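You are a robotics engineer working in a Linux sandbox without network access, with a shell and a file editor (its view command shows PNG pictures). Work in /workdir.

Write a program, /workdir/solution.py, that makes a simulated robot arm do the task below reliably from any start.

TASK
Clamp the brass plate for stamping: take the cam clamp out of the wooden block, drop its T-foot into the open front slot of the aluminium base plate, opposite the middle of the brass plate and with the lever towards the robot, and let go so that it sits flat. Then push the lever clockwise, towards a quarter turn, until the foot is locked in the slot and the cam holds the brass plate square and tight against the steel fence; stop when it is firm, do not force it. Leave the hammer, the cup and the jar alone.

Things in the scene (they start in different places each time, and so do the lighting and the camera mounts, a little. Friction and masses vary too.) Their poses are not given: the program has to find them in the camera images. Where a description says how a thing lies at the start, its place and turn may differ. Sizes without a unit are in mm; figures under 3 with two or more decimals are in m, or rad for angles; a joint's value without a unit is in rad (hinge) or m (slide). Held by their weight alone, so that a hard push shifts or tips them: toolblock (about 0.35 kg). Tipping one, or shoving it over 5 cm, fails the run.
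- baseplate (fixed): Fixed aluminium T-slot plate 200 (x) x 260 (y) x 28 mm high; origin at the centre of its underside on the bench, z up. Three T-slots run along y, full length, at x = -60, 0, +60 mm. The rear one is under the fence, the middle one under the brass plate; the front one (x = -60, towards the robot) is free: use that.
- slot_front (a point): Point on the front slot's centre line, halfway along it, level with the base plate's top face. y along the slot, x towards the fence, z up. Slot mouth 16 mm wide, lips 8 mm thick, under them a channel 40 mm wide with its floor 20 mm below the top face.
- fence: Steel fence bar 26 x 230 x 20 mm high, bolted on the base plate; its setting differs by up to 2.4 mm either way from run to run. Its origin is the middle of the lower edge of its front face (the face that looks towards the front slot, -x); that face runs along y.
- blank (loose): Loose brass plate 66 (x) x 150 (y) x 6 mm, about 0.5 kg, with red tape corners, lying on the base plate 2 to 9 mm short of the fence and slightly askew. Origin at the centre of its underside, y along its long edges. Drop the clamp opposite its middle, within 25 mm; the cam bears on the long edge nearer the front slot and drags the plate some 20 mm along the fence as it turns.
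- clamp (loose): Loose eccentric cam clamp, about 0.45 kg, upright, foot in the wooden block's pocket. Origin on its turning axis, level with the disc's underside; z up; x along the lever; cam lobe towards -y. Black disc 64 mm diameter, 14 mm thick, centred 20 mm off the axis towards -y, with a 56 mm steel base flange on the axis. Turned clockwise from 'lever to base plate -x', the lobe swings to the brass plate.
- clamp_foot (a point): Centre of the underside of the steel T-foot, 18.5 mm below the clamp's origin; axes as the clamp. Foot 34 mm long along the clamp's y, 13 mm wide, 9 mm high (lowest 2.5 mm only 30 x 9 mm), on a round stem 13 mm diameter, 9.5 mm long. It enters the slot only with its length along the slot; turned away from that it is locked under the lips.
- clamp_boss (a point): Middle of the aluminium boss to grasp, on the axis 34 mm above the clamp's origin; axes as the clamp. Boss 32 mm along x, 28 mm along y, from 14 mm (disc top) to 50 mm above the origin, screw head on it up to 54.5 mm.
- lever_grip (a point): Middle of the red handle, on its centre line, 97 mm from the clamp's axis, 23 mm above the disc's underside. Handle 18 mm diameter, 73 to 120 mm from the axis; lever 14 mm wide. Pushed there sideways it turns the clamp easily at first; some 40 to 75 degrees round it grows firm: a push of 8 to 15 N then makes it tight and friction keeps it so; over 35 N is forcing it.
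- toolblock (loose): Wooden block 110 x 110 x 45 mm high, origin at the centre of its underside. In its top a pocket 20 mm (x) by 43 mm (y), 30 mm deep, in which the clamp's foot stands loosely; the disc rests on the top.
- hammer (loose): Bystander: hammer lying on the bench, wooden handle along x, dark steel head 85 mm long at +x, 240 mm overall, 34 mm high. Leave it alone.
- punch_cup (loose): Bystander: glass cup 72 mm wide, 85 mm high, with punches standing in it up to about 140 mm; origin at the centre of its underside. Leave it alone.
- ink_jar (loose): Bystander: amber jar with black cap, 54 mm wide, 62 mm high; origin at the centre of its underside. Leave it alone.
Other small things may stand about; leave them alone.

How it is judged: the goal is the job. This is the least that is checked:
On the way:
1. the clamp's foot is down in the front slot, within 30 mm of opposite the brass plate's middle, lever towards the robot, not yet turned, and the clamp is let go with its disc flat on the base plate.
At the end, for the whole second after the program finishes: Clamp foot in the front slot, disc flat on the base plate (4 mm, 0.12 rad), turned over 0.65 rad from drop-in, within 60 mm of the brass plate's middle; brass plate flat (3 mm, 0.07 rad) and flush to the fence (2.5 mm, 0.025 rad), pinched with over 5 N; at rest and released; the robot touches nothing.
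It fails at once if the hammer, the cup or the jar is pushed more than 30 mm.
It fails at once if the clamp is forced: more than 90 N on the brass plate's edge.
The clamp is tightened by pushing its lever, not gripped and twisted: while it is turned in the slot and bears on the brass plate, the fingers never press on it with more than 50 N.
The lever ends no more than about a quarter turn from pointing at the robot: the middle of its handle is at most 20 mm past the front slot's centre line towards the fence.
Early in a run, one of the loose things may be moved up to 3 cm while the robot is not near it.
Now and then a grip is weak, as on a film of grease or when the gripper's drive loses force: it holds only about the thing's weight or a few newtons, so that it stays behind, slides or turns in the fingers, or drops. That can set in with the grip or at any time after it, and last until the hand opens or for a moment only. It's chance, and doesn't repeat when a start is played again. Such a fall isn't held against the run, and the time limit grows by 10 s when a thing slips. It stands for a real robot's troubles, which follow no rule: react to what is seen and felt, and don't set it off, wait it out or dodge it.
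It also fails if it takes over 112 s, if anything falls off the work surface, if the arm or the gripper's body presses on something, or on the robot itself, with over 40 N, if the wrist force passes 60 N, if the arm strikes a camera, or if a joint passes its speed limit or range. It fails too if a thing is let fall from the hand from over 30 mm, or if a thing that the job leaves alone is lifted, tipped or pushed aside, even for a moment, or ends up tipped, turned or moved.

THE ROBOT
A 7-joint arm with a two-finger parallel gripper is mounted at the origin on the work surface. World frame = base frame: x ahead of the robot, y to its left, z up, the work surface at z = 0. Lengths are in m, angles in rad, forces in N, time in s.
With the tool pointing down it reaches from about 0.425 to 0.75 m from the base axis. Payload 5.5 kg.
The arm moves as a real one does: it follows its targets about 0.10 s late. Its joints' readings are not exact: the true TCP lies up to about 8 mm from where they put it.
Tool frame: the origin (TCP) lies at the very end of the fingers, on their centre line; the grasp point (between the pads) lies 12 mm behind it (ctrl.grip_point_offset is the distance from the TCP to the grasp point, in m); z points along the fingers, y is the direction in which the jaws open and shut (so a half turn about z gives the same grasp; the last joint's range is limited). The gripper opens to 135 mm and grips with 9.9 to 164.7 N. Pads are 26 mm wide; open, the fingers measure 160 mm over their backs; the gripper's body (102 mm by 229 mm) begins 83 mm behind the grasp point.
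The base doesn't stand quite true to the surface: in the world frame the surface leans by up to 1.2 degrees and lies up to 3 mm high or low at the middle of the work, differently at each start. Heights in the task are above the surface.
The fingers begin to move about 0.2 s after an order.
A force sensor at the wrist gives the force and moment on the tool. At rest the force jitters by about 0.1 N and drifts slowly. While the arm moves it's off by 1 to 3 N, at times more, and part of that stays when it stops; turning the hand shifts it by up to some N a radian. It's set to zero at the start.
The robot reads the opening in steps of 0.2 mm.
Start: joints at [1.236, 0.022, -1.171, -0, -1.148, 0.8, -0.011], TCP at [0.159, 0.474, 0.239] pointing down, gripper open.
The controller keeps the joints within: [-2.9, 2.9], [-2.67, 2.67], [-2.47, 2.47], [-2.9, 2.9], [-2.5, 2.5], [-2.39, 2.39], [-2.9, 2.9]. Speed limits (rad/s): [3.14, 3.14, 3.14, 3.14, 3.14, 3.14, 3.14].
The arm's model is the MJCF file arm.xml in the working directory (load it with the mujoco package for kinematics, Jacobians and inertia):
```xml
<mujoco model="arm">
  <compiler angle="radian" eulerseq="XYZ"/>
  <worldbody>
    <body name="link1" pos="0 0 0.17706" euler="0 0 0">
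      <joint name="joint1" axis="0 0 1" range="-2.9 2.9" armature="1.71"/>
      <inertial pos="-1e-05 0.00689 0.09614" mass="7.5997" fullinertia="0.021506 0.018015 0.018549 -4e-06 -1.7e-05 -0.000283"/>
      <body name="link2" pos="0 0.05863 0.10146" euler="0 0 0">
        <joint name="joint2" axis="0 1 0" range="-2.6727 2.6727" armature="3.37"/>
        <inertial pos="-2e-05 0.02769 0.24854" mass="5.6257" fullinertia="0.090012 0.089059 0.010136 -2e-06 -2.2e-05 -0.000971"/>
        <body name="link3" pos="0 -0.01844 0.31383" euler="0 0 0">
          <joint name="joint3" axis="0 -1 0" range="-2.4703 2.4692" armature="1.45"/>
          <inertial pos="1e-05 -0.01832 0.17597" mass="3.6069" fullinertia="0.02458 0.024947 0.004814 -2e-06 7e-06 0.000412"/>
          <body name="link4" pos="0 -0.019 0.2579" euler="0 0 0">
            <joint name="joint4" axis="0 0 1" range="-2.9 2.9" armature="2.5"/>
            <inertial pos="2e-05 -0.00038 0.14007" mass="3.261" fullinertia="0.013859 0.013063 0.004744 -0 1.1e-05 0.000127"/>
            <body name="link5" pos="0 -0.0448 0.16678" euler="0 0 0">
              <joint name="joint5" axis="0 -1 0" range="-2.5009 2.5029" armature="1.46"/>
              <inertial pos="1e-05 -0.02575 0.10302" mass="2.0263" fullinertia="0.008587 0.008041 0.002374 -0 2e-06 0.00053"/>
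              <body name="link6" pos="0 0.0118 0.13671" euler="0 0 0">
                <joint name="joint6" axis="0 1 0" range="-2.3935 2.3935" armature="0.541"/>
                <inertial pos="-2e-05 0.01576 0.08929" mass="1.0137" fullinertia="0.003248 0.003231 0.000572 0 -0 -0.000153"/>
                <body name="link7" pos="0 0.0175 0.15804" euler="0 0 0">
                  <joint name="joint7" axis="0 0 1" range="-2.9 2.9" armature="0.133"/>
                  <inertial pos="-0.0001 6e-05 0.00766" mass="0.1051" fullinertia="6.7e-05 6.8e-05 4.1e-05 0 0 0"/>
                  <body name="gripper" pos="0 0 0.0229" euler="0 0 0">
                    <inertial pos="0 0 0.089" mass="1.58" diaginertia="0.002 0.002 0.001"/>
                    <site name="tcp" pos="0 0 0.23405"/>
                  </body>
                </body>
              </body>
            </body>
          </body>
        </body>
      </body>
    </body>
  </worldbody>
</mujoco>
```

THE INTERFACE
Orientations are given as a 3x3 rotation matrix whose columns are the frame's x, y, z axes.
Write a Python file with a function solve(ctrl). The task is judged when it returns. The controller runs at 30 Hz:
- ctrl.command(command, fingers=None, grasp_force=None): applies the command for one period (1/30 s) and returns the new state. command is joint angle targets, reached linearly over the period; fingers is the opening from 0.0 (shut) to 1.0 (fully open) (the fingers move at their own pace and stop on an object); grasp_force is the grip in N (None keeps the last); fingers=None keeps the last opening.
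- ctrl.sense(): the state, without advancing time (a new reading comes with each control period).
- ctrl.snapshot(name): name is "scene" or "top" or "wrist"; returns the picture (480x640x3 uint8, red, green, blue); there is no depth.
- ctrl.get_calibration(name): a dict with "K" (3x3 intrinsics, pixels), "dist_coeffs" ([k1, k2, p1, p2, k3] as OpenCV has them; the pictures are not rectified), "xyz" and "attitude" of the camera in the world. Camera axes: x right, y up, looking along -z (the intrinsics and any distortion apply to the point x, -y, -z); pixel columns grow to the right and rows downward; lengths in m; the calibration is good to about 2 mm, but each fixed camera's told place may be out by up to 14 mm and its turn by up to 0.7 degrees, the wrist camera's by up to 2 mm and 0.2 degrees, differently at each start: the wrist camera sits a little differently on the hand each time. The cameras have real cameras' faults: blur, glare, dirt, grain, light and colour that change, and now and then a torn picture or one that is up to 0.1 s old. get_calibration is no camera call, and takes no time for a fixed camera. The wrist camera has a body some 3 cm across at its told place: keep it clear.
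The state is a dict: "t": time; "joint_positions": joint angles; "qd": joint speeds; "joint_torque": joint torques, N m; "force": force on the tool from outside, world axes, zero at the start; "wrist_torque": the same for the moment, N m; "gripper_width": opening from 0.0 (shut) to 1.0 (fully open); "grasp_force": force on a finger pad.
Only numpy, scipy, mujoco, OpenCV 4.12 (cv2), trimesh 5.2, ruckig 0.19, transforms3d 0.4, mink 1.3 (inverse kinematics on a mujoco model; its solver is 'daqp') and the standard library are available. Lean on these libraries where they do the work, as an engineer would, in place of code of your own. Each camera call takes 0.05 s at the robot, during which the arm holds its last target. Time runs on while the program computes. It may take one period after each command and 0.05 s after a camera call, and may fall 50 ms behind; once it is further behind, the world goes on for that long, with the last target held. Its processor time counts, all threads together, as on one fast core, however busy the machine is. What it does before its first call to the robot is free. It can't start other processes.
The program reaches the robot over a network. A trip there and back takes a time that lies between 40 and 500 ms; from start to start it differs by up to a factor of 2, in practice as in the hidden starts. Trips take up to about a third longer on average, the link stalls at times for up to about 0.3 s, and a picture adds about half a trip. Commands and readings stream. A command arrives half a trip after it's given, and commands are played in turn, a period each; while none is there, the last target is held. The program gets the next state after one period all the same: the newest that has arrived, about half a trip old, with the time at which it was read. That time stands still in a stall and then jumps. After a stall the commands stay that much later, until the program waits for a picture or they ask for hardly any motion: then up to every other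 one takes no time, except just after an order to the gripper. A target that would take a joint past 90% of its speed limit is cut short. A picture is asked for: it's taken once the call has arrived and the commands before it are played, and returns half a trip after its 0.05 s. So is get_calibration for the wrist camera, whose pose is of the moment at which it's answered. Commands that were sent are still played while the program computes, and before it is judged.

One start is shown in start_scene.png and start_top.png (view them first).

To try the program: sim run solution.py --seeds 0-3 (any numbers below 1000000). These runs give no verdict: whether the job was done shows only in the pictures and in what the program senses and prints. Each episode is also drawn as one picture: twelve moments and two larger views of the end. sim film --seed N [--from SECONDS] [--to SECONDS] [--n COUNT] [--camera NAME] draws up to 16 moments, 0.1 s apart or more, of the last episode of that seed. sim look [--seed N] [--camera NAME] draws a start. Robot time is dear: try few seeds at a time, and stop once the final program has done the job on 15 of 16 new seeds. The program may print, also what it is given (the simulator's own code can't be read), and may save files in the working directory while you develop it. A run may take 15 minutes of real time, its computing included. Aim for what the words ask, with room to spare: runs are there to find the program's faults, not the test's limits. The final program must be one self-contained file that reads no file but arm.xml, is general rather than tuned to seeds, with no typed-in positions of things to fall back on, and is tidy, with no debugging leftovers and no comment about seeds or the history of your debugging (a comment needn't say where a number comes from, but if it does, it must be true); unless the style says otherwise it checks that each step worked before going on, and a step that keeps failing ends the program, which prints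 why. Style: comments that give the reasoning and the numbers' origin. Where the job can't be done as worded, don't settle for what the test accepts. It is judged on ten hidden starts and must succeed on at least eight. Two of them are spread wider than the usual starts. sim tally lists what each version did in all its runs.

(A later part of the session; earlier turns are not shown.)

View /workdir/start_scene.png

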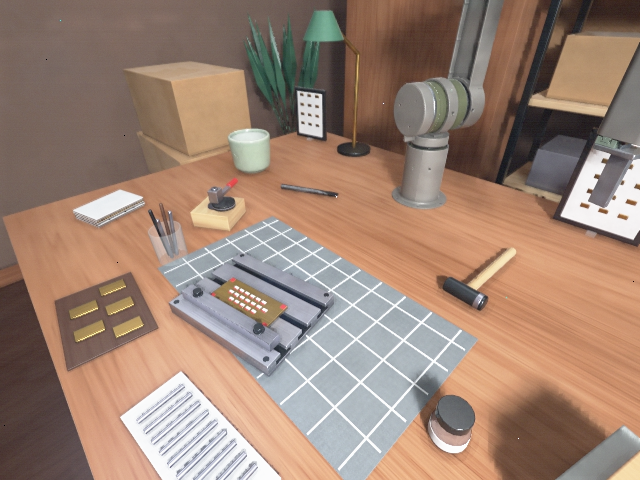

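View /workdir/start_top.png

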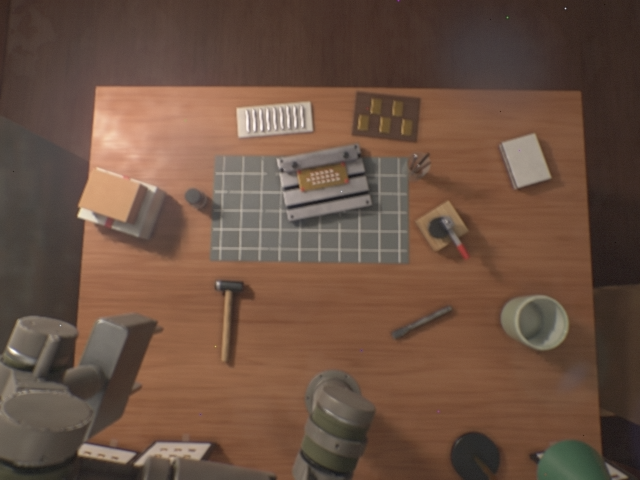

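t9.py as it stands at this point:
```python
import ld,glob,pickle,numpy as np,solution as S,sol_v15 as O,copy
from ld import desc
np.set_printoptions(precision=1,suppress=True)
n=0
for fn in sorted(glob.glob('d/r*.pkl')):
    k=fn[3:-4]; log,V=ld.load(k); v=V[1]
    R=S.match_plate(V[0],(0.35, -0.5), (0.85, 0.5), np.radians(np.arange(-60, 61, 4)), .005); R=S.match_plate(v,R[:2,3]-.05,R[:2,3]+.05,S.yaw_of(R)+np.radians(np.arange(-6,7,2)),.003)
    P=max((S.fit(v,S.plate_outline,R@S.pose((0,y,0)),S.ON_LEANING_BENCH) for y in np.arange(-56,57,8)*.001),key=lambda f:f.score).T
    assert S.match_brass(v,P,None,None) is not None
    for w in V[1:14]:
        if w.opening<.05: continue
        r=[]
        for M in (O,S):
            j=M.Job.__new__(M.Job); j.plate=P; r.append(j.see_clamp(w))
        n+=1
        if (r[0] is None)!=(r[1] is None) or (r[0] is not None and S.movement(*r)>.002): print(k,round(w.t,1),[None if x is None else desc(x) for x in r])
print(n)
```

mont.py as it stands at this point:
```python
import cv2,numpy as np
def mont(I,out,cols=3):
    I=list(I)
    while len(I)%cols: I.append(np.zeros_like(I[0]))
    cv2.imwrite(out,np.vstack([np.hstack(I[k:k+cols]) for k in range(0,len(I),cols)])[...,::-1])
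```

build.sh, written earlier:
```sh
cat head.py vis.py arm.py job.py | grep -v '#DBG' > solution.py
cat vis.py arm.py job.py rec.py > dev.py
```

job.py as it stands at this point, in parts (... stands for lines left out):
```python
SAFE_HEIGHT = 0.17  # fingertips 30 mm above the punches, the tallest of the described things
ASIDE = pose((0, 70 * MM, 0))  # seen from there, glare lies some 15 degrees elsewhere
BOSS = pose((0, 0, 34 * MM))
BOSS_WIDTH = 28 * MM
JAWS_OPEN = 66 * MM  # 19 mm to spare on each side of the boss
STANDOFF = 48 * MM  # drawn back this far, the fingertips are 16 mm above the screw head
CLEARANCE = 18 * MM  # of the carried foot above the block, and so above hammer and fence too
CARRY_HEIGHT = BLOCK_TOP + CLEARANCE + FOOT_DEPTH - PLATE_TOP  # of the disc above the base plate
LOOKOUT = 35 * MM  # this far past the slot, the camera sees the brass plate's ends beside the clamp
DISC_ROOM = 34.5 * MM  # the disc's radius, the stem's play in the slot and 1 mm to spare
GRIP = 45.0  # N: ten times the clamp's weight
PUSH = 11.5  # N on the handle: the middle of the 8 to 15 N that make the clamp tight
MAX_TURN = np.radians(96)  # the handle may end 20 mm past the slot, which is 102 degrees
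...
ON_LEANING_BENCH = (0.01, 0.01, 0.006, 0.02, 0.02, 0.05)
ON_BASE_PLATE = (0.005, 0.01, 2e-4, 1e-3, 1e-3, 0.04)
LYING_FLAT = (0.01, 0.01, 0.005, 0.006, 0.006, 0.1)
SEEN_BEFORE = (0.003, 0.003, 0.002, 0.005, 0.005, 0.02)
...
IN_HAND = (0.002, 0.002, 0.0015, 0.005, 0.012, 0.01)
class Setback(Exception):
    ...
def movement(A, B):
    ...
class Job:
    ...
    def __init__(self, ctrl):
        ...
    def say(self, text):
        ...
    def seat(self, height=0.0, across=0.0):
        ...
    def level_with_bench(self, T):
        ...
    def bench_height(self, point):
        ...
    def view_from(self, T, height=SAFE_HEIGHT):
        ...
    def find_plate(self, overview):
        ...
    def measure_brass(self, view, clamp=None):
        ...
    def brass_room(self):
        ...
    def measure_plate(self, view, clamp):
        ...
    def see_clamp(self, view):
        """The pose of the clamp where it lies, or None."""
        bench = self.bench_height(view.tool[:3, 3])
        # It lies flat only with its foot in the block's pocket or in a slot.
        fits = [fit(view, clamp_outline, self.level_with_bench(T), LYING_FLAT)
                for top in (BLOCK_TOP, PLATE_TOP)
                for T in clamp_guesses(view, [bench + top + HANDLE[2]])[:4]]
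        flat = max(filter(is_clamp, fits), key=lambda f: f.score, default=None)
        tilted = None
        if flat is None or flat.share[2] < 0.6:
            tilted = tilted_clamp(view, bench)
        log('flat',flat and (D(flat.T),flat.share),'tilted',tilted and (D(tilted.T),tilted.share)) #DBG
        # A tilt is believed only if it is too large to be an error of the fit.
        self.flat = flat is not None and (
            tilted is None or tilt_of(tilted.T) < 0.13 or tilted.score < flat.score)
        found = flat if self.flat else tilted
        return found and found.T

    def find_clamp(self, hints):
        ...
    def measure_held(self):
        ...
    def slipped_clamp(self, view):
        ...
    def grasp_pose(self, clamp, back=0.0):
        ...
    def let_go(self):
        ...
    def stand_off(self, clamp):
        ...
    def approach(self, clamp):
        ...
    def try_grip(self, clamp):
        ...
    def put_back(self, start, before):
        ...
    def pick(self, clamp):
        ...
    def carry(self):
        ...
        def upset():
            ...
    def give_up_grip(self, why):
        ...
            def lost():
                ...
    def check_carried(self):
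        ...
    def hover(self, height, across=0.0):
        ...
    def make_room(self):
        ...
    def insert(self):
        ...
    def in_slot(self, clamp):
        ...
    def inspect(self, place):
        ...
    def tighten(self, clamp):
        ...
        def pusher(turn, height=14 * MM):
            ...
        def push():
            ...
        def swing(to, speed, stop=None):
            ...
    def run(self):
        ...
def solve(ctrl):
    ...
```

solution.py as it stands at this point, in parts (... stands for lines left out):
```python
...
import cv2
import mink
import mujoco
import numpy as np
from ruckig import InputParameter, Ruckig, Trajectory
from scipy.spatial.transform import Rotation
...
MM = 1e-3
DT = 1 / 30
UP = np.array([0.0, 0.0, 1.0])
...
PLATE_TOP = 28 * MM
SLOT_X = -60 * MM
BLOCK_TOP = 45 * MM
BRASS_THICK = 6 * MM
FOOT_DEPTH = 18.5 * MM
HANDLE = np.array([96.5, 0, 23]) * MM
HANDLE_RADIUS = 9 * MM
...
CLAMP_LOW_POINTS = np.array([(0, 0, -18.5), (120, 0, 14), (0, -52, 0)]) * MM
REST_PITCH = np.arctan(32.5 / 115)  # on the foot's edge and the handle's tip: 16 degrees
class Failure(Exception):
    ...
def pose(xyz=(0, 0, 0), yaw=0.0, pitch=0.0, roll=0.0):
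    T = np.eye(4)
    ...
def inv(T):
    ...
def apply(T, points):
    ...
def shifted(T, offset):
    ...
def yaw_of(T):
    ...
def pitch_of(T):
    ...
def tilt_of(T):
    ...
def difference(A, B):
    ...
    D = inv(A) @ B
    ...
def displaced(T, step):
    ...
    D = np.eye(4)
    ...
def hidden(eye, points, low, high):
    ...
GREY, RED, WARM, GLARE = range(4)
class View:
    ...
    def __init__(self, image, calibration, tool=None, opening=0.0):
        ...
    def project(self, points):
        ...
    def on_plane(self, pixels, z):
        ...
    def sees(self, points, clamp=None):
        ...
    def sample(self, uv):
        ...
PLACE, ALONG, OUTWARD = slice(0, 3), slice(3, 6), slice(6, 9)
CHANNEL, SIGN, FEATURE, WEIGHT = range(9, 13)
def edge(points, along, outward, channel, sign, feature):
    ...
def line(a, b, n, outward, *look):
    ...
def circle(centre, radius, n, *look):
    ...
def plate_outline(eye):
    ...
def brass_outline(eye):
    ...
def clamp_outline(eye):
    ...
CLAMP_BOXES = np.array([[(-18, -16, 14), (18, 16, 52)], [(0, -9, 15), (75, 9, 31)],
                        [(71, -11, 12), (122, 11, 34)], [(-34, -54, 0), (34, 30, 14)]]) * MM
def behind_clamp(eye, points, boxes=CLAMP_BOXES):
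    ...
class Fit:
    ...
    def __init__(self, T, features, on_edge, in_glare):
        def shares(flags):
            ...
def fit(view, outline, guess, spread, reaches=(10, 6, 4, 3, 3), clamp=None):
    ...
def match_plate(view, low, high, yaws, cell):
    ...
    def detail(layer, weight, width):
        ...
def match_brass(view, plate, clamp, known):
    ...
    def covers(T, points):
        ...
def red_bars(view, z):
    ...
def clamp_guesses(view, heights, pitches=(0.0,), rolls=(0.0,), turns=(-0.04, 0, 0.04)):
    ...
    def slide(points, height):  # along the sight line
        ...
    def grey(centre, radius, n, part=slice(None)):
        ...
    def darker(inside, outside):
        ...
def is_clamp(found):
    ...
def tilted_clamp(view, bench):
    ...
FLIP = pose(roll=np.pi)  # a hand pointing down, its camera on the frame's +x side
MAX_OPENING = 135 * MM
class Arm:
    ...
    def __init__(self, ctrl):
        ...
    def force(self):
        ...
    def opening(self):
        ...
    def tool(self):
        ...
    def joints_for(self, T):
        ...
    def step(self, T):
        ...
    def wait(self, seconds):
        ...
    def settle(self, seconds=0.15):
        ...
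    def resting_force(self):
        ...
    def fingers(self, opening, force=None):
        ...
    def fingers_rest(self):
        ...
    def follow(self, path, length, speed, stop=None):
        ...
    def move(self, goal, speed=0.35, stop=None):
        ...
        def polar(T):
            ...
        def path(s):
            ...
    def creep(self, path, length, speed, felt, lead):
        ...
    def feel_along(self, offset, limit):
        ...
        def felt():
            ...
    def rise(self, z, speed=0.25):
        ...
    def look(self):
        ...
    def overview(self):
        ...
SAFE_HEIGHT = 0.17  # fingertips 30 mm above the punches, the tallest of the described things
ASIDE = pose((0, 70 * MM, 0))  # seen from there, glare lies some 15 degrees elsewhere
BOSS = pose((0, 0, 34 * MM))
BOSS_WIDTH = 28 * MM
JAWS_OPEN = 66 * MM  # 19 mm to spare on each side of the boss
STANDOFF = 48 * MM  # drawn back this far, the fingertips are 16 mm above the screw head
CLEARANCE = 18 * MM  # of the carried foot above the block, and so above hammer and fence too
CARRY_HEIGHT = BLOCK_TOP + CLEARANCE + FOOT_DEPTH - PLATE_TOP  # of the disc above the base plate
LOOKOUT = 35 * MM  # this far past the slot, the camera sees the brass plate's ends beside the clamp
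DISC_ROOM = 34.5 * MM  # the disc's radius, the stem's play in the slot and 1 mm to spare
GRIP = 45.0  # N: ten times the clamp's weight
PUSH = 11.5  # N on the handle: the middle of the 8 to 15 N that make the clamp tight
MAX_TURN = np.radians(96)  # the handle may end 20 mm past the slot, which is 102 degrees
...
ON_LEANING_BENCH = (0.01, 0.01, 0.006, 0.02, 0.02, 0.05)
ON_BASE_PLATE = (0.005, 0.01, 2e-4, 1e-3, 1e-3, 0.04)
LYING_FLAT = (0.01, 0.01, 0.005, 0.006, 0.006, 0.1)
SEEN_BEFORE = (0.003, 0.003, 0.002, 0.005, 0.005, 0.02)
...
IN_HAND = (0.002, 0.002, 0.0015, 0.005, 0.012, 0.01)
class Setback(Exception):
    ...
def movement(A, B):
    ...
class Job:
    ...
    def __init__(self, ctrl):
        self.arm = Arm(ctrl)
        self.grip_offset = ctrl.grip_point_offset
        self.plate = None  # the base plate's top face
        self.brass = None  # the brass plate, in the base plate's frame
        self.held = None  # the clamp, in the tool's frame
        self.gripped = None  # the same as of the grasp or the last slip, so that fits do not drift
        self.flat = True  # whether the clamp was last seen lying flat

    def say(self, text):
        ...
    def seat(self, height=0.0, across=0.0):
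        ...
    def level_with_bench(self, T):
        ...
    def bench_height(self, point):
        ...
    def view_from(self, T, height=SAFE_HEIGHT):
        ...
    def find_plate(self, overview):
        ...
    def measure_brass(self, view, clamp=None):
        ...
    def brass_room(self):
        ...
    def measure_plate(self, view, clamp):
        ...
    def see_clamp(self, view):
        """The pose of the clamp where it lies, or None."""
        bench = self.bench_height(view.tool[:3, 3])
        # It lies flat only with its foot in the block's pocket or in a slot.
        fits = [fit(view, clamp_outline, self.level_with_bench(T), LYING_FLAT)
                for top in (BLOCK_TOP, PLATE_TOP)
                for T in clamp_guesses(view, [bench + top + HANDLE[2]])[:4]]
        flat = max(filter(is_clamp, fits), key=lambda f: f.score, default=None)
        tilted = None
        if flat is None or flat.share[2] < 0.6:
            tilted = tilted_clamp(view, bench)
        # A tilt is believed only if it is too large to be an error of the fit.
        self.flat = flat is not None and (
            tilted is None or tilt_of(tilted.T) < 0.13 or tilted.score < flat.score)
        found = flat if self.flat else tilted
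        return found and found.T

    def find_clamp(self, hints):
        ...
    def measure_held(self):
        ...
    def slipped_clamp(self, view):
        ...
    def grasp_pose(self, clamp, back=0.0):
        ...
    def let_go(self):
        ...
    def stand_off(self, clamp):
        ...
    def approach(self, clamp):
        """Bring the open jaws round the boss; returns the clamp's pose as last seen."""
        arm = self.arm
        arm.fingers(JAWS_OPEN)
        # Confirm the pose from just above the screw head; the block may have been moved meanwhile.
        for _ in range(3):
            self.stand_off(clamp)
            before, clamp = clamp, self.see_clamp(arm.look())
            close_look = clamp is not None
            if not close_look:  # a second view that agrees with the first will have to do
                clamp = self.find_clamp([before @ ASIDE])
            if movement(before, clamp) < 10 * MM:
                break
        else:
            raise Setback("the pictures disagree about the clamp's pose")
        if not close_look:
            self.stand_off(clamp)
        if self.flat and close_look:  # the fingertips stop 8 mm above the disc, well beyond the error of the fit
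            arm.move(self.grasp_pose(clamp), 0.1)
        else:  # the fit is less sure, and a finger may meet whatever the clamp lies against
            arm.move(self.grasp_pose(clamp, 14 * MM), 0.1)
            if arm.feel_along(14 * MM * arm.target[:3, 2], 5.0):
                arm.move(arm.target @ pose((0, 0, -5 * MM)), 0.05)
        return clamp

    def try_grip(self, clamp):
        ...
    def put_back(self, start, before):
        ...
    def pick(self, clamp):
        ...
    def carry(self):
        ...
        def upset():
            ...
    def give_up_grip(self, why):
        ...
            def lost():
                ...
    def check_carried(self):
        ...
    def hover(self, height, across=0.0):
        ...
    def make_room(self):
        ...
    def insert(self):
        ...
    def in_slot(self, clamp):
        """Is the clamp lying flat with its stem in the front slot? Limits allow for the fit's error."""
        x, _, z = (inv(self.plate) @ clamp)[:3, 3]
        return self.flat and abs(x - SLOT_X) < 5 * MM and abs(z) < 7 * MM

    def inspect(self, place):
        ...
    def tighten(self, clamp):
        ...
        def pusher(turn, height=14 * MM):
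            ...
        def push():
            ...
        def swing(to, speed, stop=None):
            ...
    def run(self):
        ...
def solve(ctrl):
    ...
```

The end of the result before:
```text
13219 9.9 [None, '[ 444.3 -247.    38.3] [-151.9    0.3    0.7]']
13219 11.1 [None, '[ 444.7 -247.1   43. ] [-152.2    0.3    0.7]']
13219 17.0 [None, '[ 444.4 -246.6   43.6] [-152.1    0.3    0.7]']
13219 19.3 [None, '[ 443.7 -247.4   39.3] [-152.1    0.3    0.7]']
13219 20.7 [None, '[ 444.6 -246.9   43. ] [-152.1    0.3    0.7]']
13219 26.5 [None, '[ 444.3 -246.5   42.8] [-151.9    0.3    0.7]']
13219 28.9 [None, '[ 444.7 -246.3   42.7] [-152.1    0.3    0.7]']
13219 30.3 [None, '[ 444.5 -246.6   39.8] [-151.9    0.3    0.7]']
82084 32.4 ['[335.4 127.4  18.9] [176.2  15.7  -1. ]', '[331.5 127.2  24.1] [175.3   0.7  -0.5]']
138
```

```bash
cd /workdir; python - <<'E'
s=open('job.py').read()
a=s.index("        # It lies flat only with"); b=s.index("        log('flat'")
s=s[:a]+'''        # It lies flat only with its foot in the block's pocket or in a slot of the base plate.
        fits = []
        for top in (BLOCK_TOP, PLATE_TOP):
            for T in clamp_guesses(view, [bench + top + HANDLE[2]])[:4]:
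                over_plate = (np.abs(apply(inv(self.plate), T[:3, 3])[:2]) < [100 * MM, 130 * MM]).all()
                if over_plate == (top == PLATE_TOP):
                    found = fit(view, clamp_outline, self.level_with_bench(T), LYING_FLAT)
                    if is_clamp(found) and abs(found.T[2, 3] - T[2, 3]) < 12 * MM:
                        fits.append(found)
        flat, tilted = max(fits, key=lambda f: f.score, default=None), None
        if flat is None or flat.share[2:].min() < 0.6:
            tilted = tilted_clamp(view, bench)
'''+s[b:]
s=s.replace("""        found = flat if self.flat else tilted
""","""        self.sure = self.flat and flat.share[3] > 0.45
        found = flat if self.flat else tilted
""").replace("lying flat\n","lying flat\n        self.sure = False  # and with its screw socket showing, which fixes its height\n",1)
s=s.replace("if self.flat and close_look:","if self.sure and close_look:")
open('job.py','w').write(s)
E
sh build.sh; python -m pyflakes solution.py; python t9.py; grep -n "self.sure" solution.py; md5sum solution.py; sim run solution.py --seeds 314 | grep -v drawn
```

```text
13219 9.9 [None, '[ 444.5 -247.1   43.1] [-152.2    0.3    0.7]']
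13219 11.1 [None, '[ 444.7 -247.1   43. ] [-152.2    0.3    0.7]']
13219 17.0 [None, '[ 444.4 -246.6   43.6] [-152.1    0.3    0.7]']
13219 19.3 [None, '[ 443.9 -247.6   42.7] [-152.2    0.3    0.7]']
13219 20.7 [None, '[ 444.6 -246.9   43. ] [-152.1    0.3    0.7]']
13219 26.5 [None, '[ 444.3 -246.5   42.8] [-151.9    0.3    0.7]']
13219 28.9 [None, '[ 444.7 -246.3   42.7] [-152.1    0.3    0.7]']
13219 30.3 [None, '[ 444.7 -246.9   43.1] [-152.     0.3    0.7]']
138
689:        self.sure = False  # and with its screw socket showing, which fixes its height
782:        self.sure = self.flat and flat.share[3] > 0.45
865:        if self.sure and close_look:  # the fingertips stop 8 mm above the disc, well beyond the error of the fit
30808c1ee56dac9e6a6f54571c6954a6  solution.py
seed 314: ran (55.02 s, 1.83 s of it while the program computed)
  peaks (forces smoothed over 0.04 s; joint_speed as a share of its limit): {'wrist_N': 19.78, 'joint_speed': 0.39}
  printed:
     37.0 s  the clamp is seated and let go
     50.2 s  pushed the lever with 10.5 N
     53.5 s  lever turned 47 degrees, clamp 6 mm from the brass plate's middle, brass plate 0.0 degrees off square
     53.5 s  done
1 run
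```

```bash
cd /workdir; python - <<'E'
s=open('job.py').read()
s=s.replace("if self.sure and close_look:  # the fingertips stop 8 mm above the disc, well beyond the error of the fit","if self.sure and close_look:  # the fingertips stop 8 mm above the disc, well beyond the fit's error")
open('job.py','w').write(s)
E
sh build.sh; wc -l solution.py; grep -c "^def \|^class " solution.py; grep "^def \|^class \|    def " solution.py | sort | uniq -d; md5sum solution.py; sim run solution.py --seeds 400-407 | grep -v -E 'drawn|printed'
```

```text
1171 solution.py
32
    def __init__(self, ctrl):
8832b40fa5204132a5ddf36b71e3d483  solution.py
seed 400: ran (73.01 s, 3.07 s of it while the program computed)
  peaks (forces smoothed over 0.04 s; joint_speed as a share of its limit): {'wrist_N': 27.42, 'joint_speed': 0.41}
     17.6 s  the clamp slipped as it was lifted
     26.9 s  the clamp slipped as it was lifted
     50.5 s  the clamp is seated and let go
     68.2 s  pushed the lever with 10.8 N
     71.4 s  lever turned 51 degrees, clamp 6 mm from the brass plate's middle, brass plate 0.1 degrees off square
     71.4 s  done
seed 401: ran (53.08 s, 1.24 s of it while the program computed)
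  peaks (forces smoothed over 0.04 s; joint_speed as a share of its limit): {'wrist_N': 29.22, 'joint_speed': 0.49}
     32.1 s  the clamp is seated and let go
     48.0 s  pushed the lever with 10.5 N
     51.5 s  lever turned 66 degrees, clamp 9 mm from the brass plate's middle, brass plate 0.2 degrees off square
     51.5 s  done
seed 402: ran (50.2 s, 1.34 s of it while the program computed)
  peaks (forces smoothed over 0.04 s; joint_speed as a share of its limit): {'wrist_N': 26.44, 'joint_speed': 0.51}
     31.4 s  the clamp is seated and let go
     45.3 s  pushed the lever with 11.0 N
     48.6 s  lever turned 63 degrees, clamp 26 mm from the brass plate's middle, brass plate 0.1 degrees off square
     48.6 s  done
seed 403: ran (58.38 s, 1.32 s of it while the program computed)
  peaks (forces smoothed over 0.04 s; joint_speed as a share of its limit): {'wrist_N': 24.33, 'joint_speed': 0.47}
     36.9 s  the clamp is seated and let go
     53.1 s  pushed the lever with 11.3 N
     56.7 s  lever turned 56 degrees, clamp 21 mm from the brass plate's middle, brass plate 0.1 degrees off square
     56.7 s  done
seed 404: ran (51.71 s, 1.32 s of it while the program computed)
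  peaks (forces smoothed over 0.04 s; joint_speed as a share of its limit): {'wrist_N': 30.96, 'joint_speed': 0.41}
     32.6 s  the clamp is seated and let go
     46.7 s  pushed the lever with 11.1 N
     50.0 s  lever turned 52 degrees, clamp 11 mm from the brass plate's middle, brass plate 0.2 degrees off square
     50.0 s  done
seed 405: ran (52.49 s, 2.33 s of it while the program computed)
  peaks (forces smoothed over 0.04 s; joint_speed as a share of its limit): {'wrist_N': 25.15, 'joint_speed': 0.46}
     32.7 s  the clamp is seated and let go
     47.2 s  pushed the lever with 11.3 N
     50.6 s  lever turned 57 degrees, clamp 16 mm from the brass plate's middle, brass plate 0.2 degrees off square
     50.6 s  done
seed 406: ran (54.33 s, 1.12 s of it while the program computed)
  peaks (forces smoothed over 0.04 s; joint_speed as a share of its limit): {'wrist_N': 23.92, 'joint_speed': 0.5}
     31.8 s  the clamp is seated and let go
     49.3 s  pushed the lever with 11.7 N
     52.7 s  lever turned 69 degrees, clamp 9 mm from the brass plate's middle, brass plate 0.1 degrees off square
     52.7 s  done
seed 407: ran (56.42 s, 1.16 s of it while the program computed)
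  peaks (forces smoothed over 0.04 s; joint_speed as a share of its limit): {'wrist_N': 22.23, 'joint_speed': 0.39}
     36.2 s  the clamp is seated and let go
     51.2 s  pushed the lever with 10.9 N
     54.7 s  lever turned 46 degrees, clamp 7 mm from the brass plate's middle, brass plate 0.1 degrees off square
     54.7 s  done
8 run
```

```bash
cd /workdir; sim run solution.py --seeds 408-415 | grep -v -E 'drawn|printed'; python -c "
import cv2,glob,os;from mont import *
I=[]
for s in range(400,416):
    f=max(glob.glob(f'pics/film_*_{s}.png'),key=os.path.getmtime); a=cv2.imread(f)[675:1010,70:530,::-1].copy(); cv2.putText(a,str(s),(3,25),0,.8,(0,255,255),2); I.append(a)
mont(I,'m.png',4)"; sim tally; grep -n -i -E "log\(|dbg|seed|open\(" solution.py
```

View /workdir/m.png

```text
seed 408: ran (51.65 s, 1.17 s of it while the program computed)
  peaks (forces smoothed over 0.04 s; joint_speed as a share of its limit): {'wrist_N': 24.5, 'joint_speed': 0.43}
     31.7 s  the clamp is seated and let go
     46.7 s  pushed the lever with 10.8 N
     50.0 s  lever turned 54 degrees, clamp 6 mm from the brass plate's middle, brass plate 0.0 degrees off square
     50.0 s  done
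seed 409: ran (52.38 s, 1.27 s of it while the program computed)
  peaks (forces smoothed over 0.04 s; joint_speed as a share of its limit): {'wrist_N': 31.52, 'joint_speed': 0.37}
     34.6 s  the clamp is seated and let go
     47.5 s  pushed the lever with 11.4 N
     50.8 s  lever turned 48 degrees, clamp 8 mm from the brass plate's middle, brass plate 0.2 degrees off square
     50.8 s  done
seed 410: ran (48.77 s, 2.12 s of it while the program computed)
  peaks (forces smoothed over 0.04 s; joint_speed as a share of its limit): {'wrist_N': 25.42, 'joint_speed': 0.43}
     30.7 s  the clamp is seated and let go
     44.0 s  pushed the lever with 10.6 N
     47.2 s  lever turned 53 degrees, clamp 10 mm from the brass plate's middle, brass plate 0.0 degrees off square
     47.2 s  done
seed 411: ran (54.53 s, 2.27 s of it while the program computed)
  peaks (forces smoothed over 0.04 s; joint_speed as a share of its limit): {'wrist_N': 23.2, 'joint_speed': 0.5}
     34.7 s  the clamp is seated and let go
     49.5 s  pushed the lever with 11.3 N
     52.9 s  lever turned 64 degrees, clamp 23 mm from the brass plate's middle, brass plate 0.2 degrees off square
     52.9 s  done
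seed 412: ran (91.57 s, 1.85 s of it while the program computed)
  peaks (forces smoothed over 0.04 s; joint_speed as a share of its limit): {'wrist_N': 32.43, 'joint_speed': 0.47}
     40.8 s  the clamp is not seated: fetching it again
     69.4 s  the clamp is seated and let go
     86.3 s  pushed the lever with 10.8 N
     89.9 s  lever turned 58 degrees, clamp 10 mm from the brass plate's middle, brass plate 0.2 degrees off square
     89.9 s  done
seed 413: ran (54.65 s, 1.16 s of it while the program computed)
  peaks (forces smoothed over 0.04 s; joint_speed as a share of its limit): {'wrist_N': 26.36, 'joint_speed': 0.5}
     33.1 s  the clamp is seated and let go
     49.4 s  pushed the lever with 12.9 N
     53.0 s  lever turned 68 degrees, clamp 11 mm from the brass plate's middle, brass plate 0.1 degrees off square
     53.0 s  done
seed 414: ran (48.11 s, 1.25 s of it while the program computed)
  peaks (forces smoothed over 0.04 s; joint_speed as a share of its limit): {'wrist_N': 32.47, 'joint_speed': 0.43}
     30.5 s  the clamp is seated and let go
     43.2 s  pushed the lever with 11.1 N
     46.5 s  lever turned 53 degrees, clamp 9 mm from the brass plate's middle, brass plate 0.3 degrees off square
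     46.5 s  done
seed 415: ran (51.51 s, 1.57 s of it while the program computed)
  peaks (forces smoothed over 0.04 s; joint_speed as a share of its limit): {'wrist_N': 26.62, 'joint_speed': 0.49}
     32.0 s  the clamp is seated and let go
     46.6 s  pushed the lever with 10.7 N
     49.9 s  lever turned 63 degrees, clamp 10 mm from the brass plate's middle, brass plate 0.0 degrees off square
     49.9 s  done
8 run
versions 1-6: 19 runs
version 7, devB.py: 2 runs, on seeds 12-13; peak wrist force 25 N, highest fall 31 mm, largest shift of a thing to be left alone 0 mm
version 8, devA.py: 2 runs, on seeds 14-15; peak wrist force 30 N, highest fall 2 mm, largest shift of a thing to be left alone 0 mm
version 9, devB.py: 2 runs, on seeds 16-17; peak wrist force 42 N, highest fall 0 mm, largest shift of a thing to be left alone 0 mm
version 10, devC.py: 1 runs, on seeds 18; peak wrist force 40 N, highest fall 0 mm, largest shift of a thing to be left alone 0 mm
version 11, devA.py: 2 runs, on seeds 19-20; peak wrist force 36 N, highest fall 0 mm, largest shift of a thing to be left alone 0 mm
version 12, solution.py: 8 runs, on seeds 100-107; peak wrist force 40 N, highest fall 0 mm, largest shift of a thing to be left alone 0 mm
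version 13, dev.py: 2 runs, on seeds 103,106; peak wrist force 37 N, highest fall 0 mm, largest shift of a thing to be left alone 0 mm
version 14, solution.py: 8 runs, on seeds 212,219,223,230,237,239,246,249; peak wrist force 46 N, highest fall 0 mm, largest shift of a thing to be left alone 0 mm
version 15, solution.py: 17 runs, on seeds 212,300-315; peak wrist force 31 N, highest fall 0 mm, largest shift of a thing to be left alone 0 mm
version 16, devA.py: 1 runs, on seeds 314; peak wrist force 2 N, highest fall 0 mm, largest shift of a thing to be left alone 0 mm
version 17, solution.py: 1 runs, on seeds 314; peak wrist force 20 N, highest fall 0 mm, largest shift of a thing to be left alone 0 mm
version 18, solution.py as it stands: 16 runs, on seeds 400-415; peak wrist force 32 N, highest fall 0 mm, largest shift of a thing to be left alone 0 mm
```

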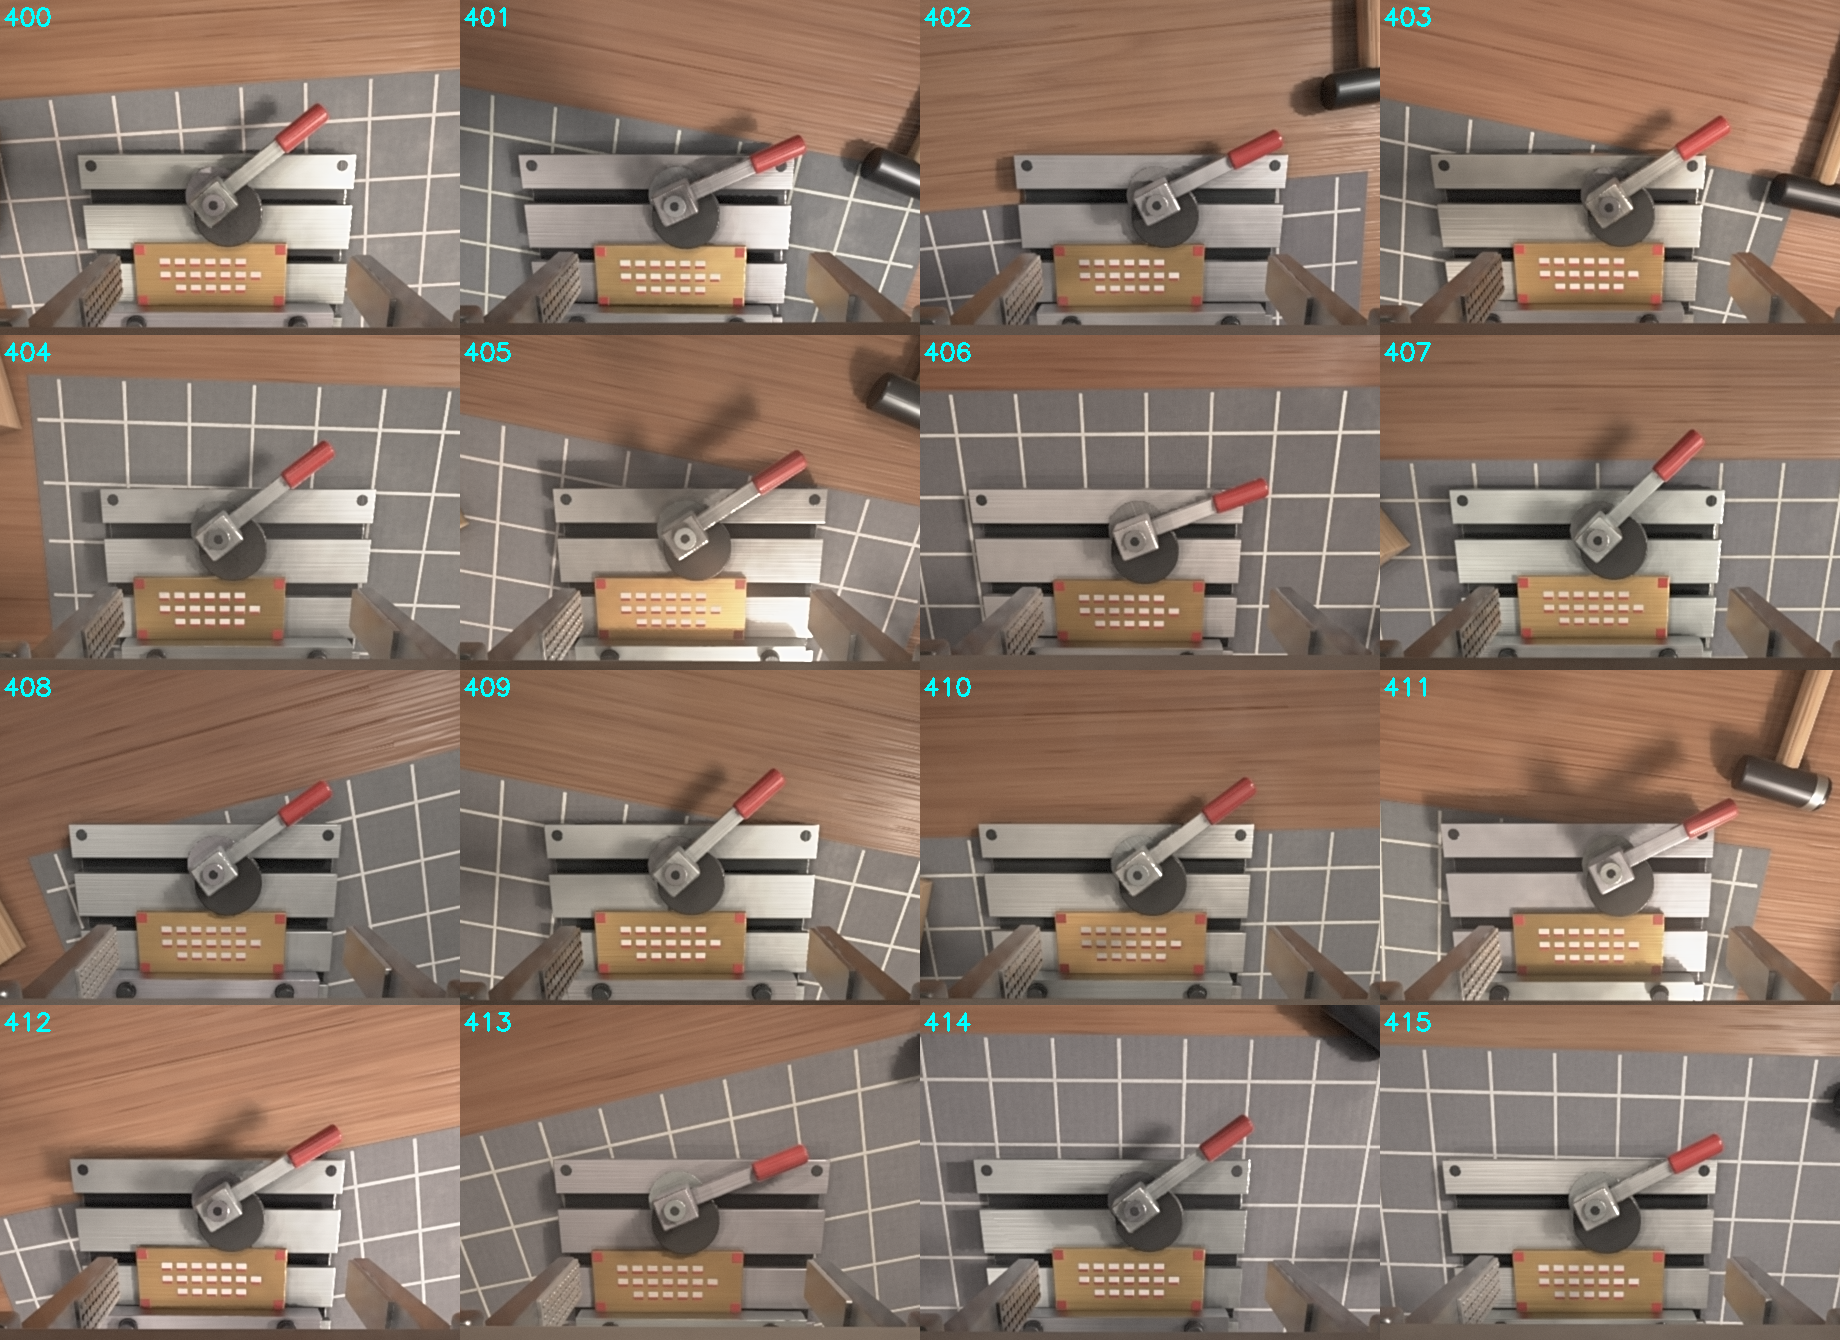

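```bash
cd /workdir; sim film --seed 412 --from 20 --to 69 --n 16 --camera wrist; cp $(ls -t pics/part_*_412.png | head -1) a.png
```

View /workdir/a.png

```text
picture: /workdir/pics/part_6_412.png
```

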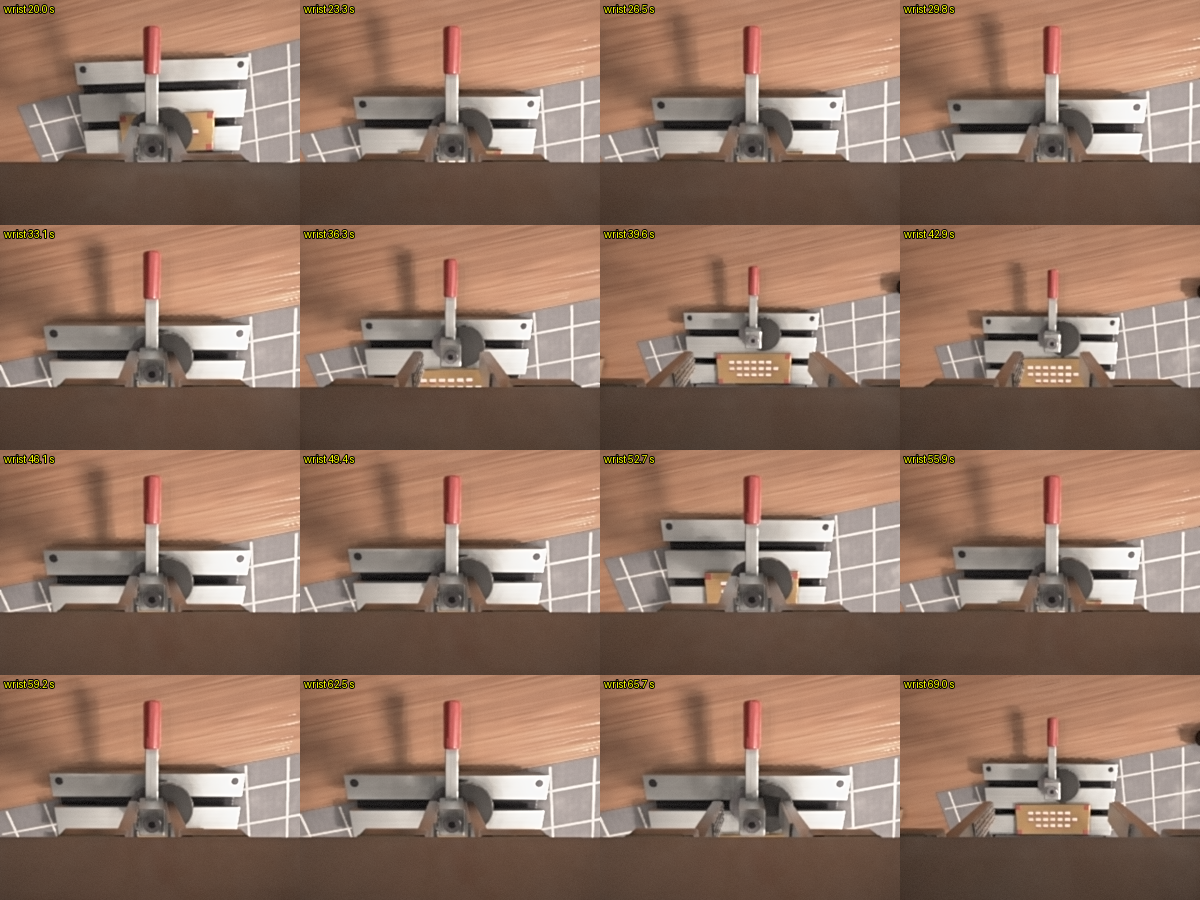

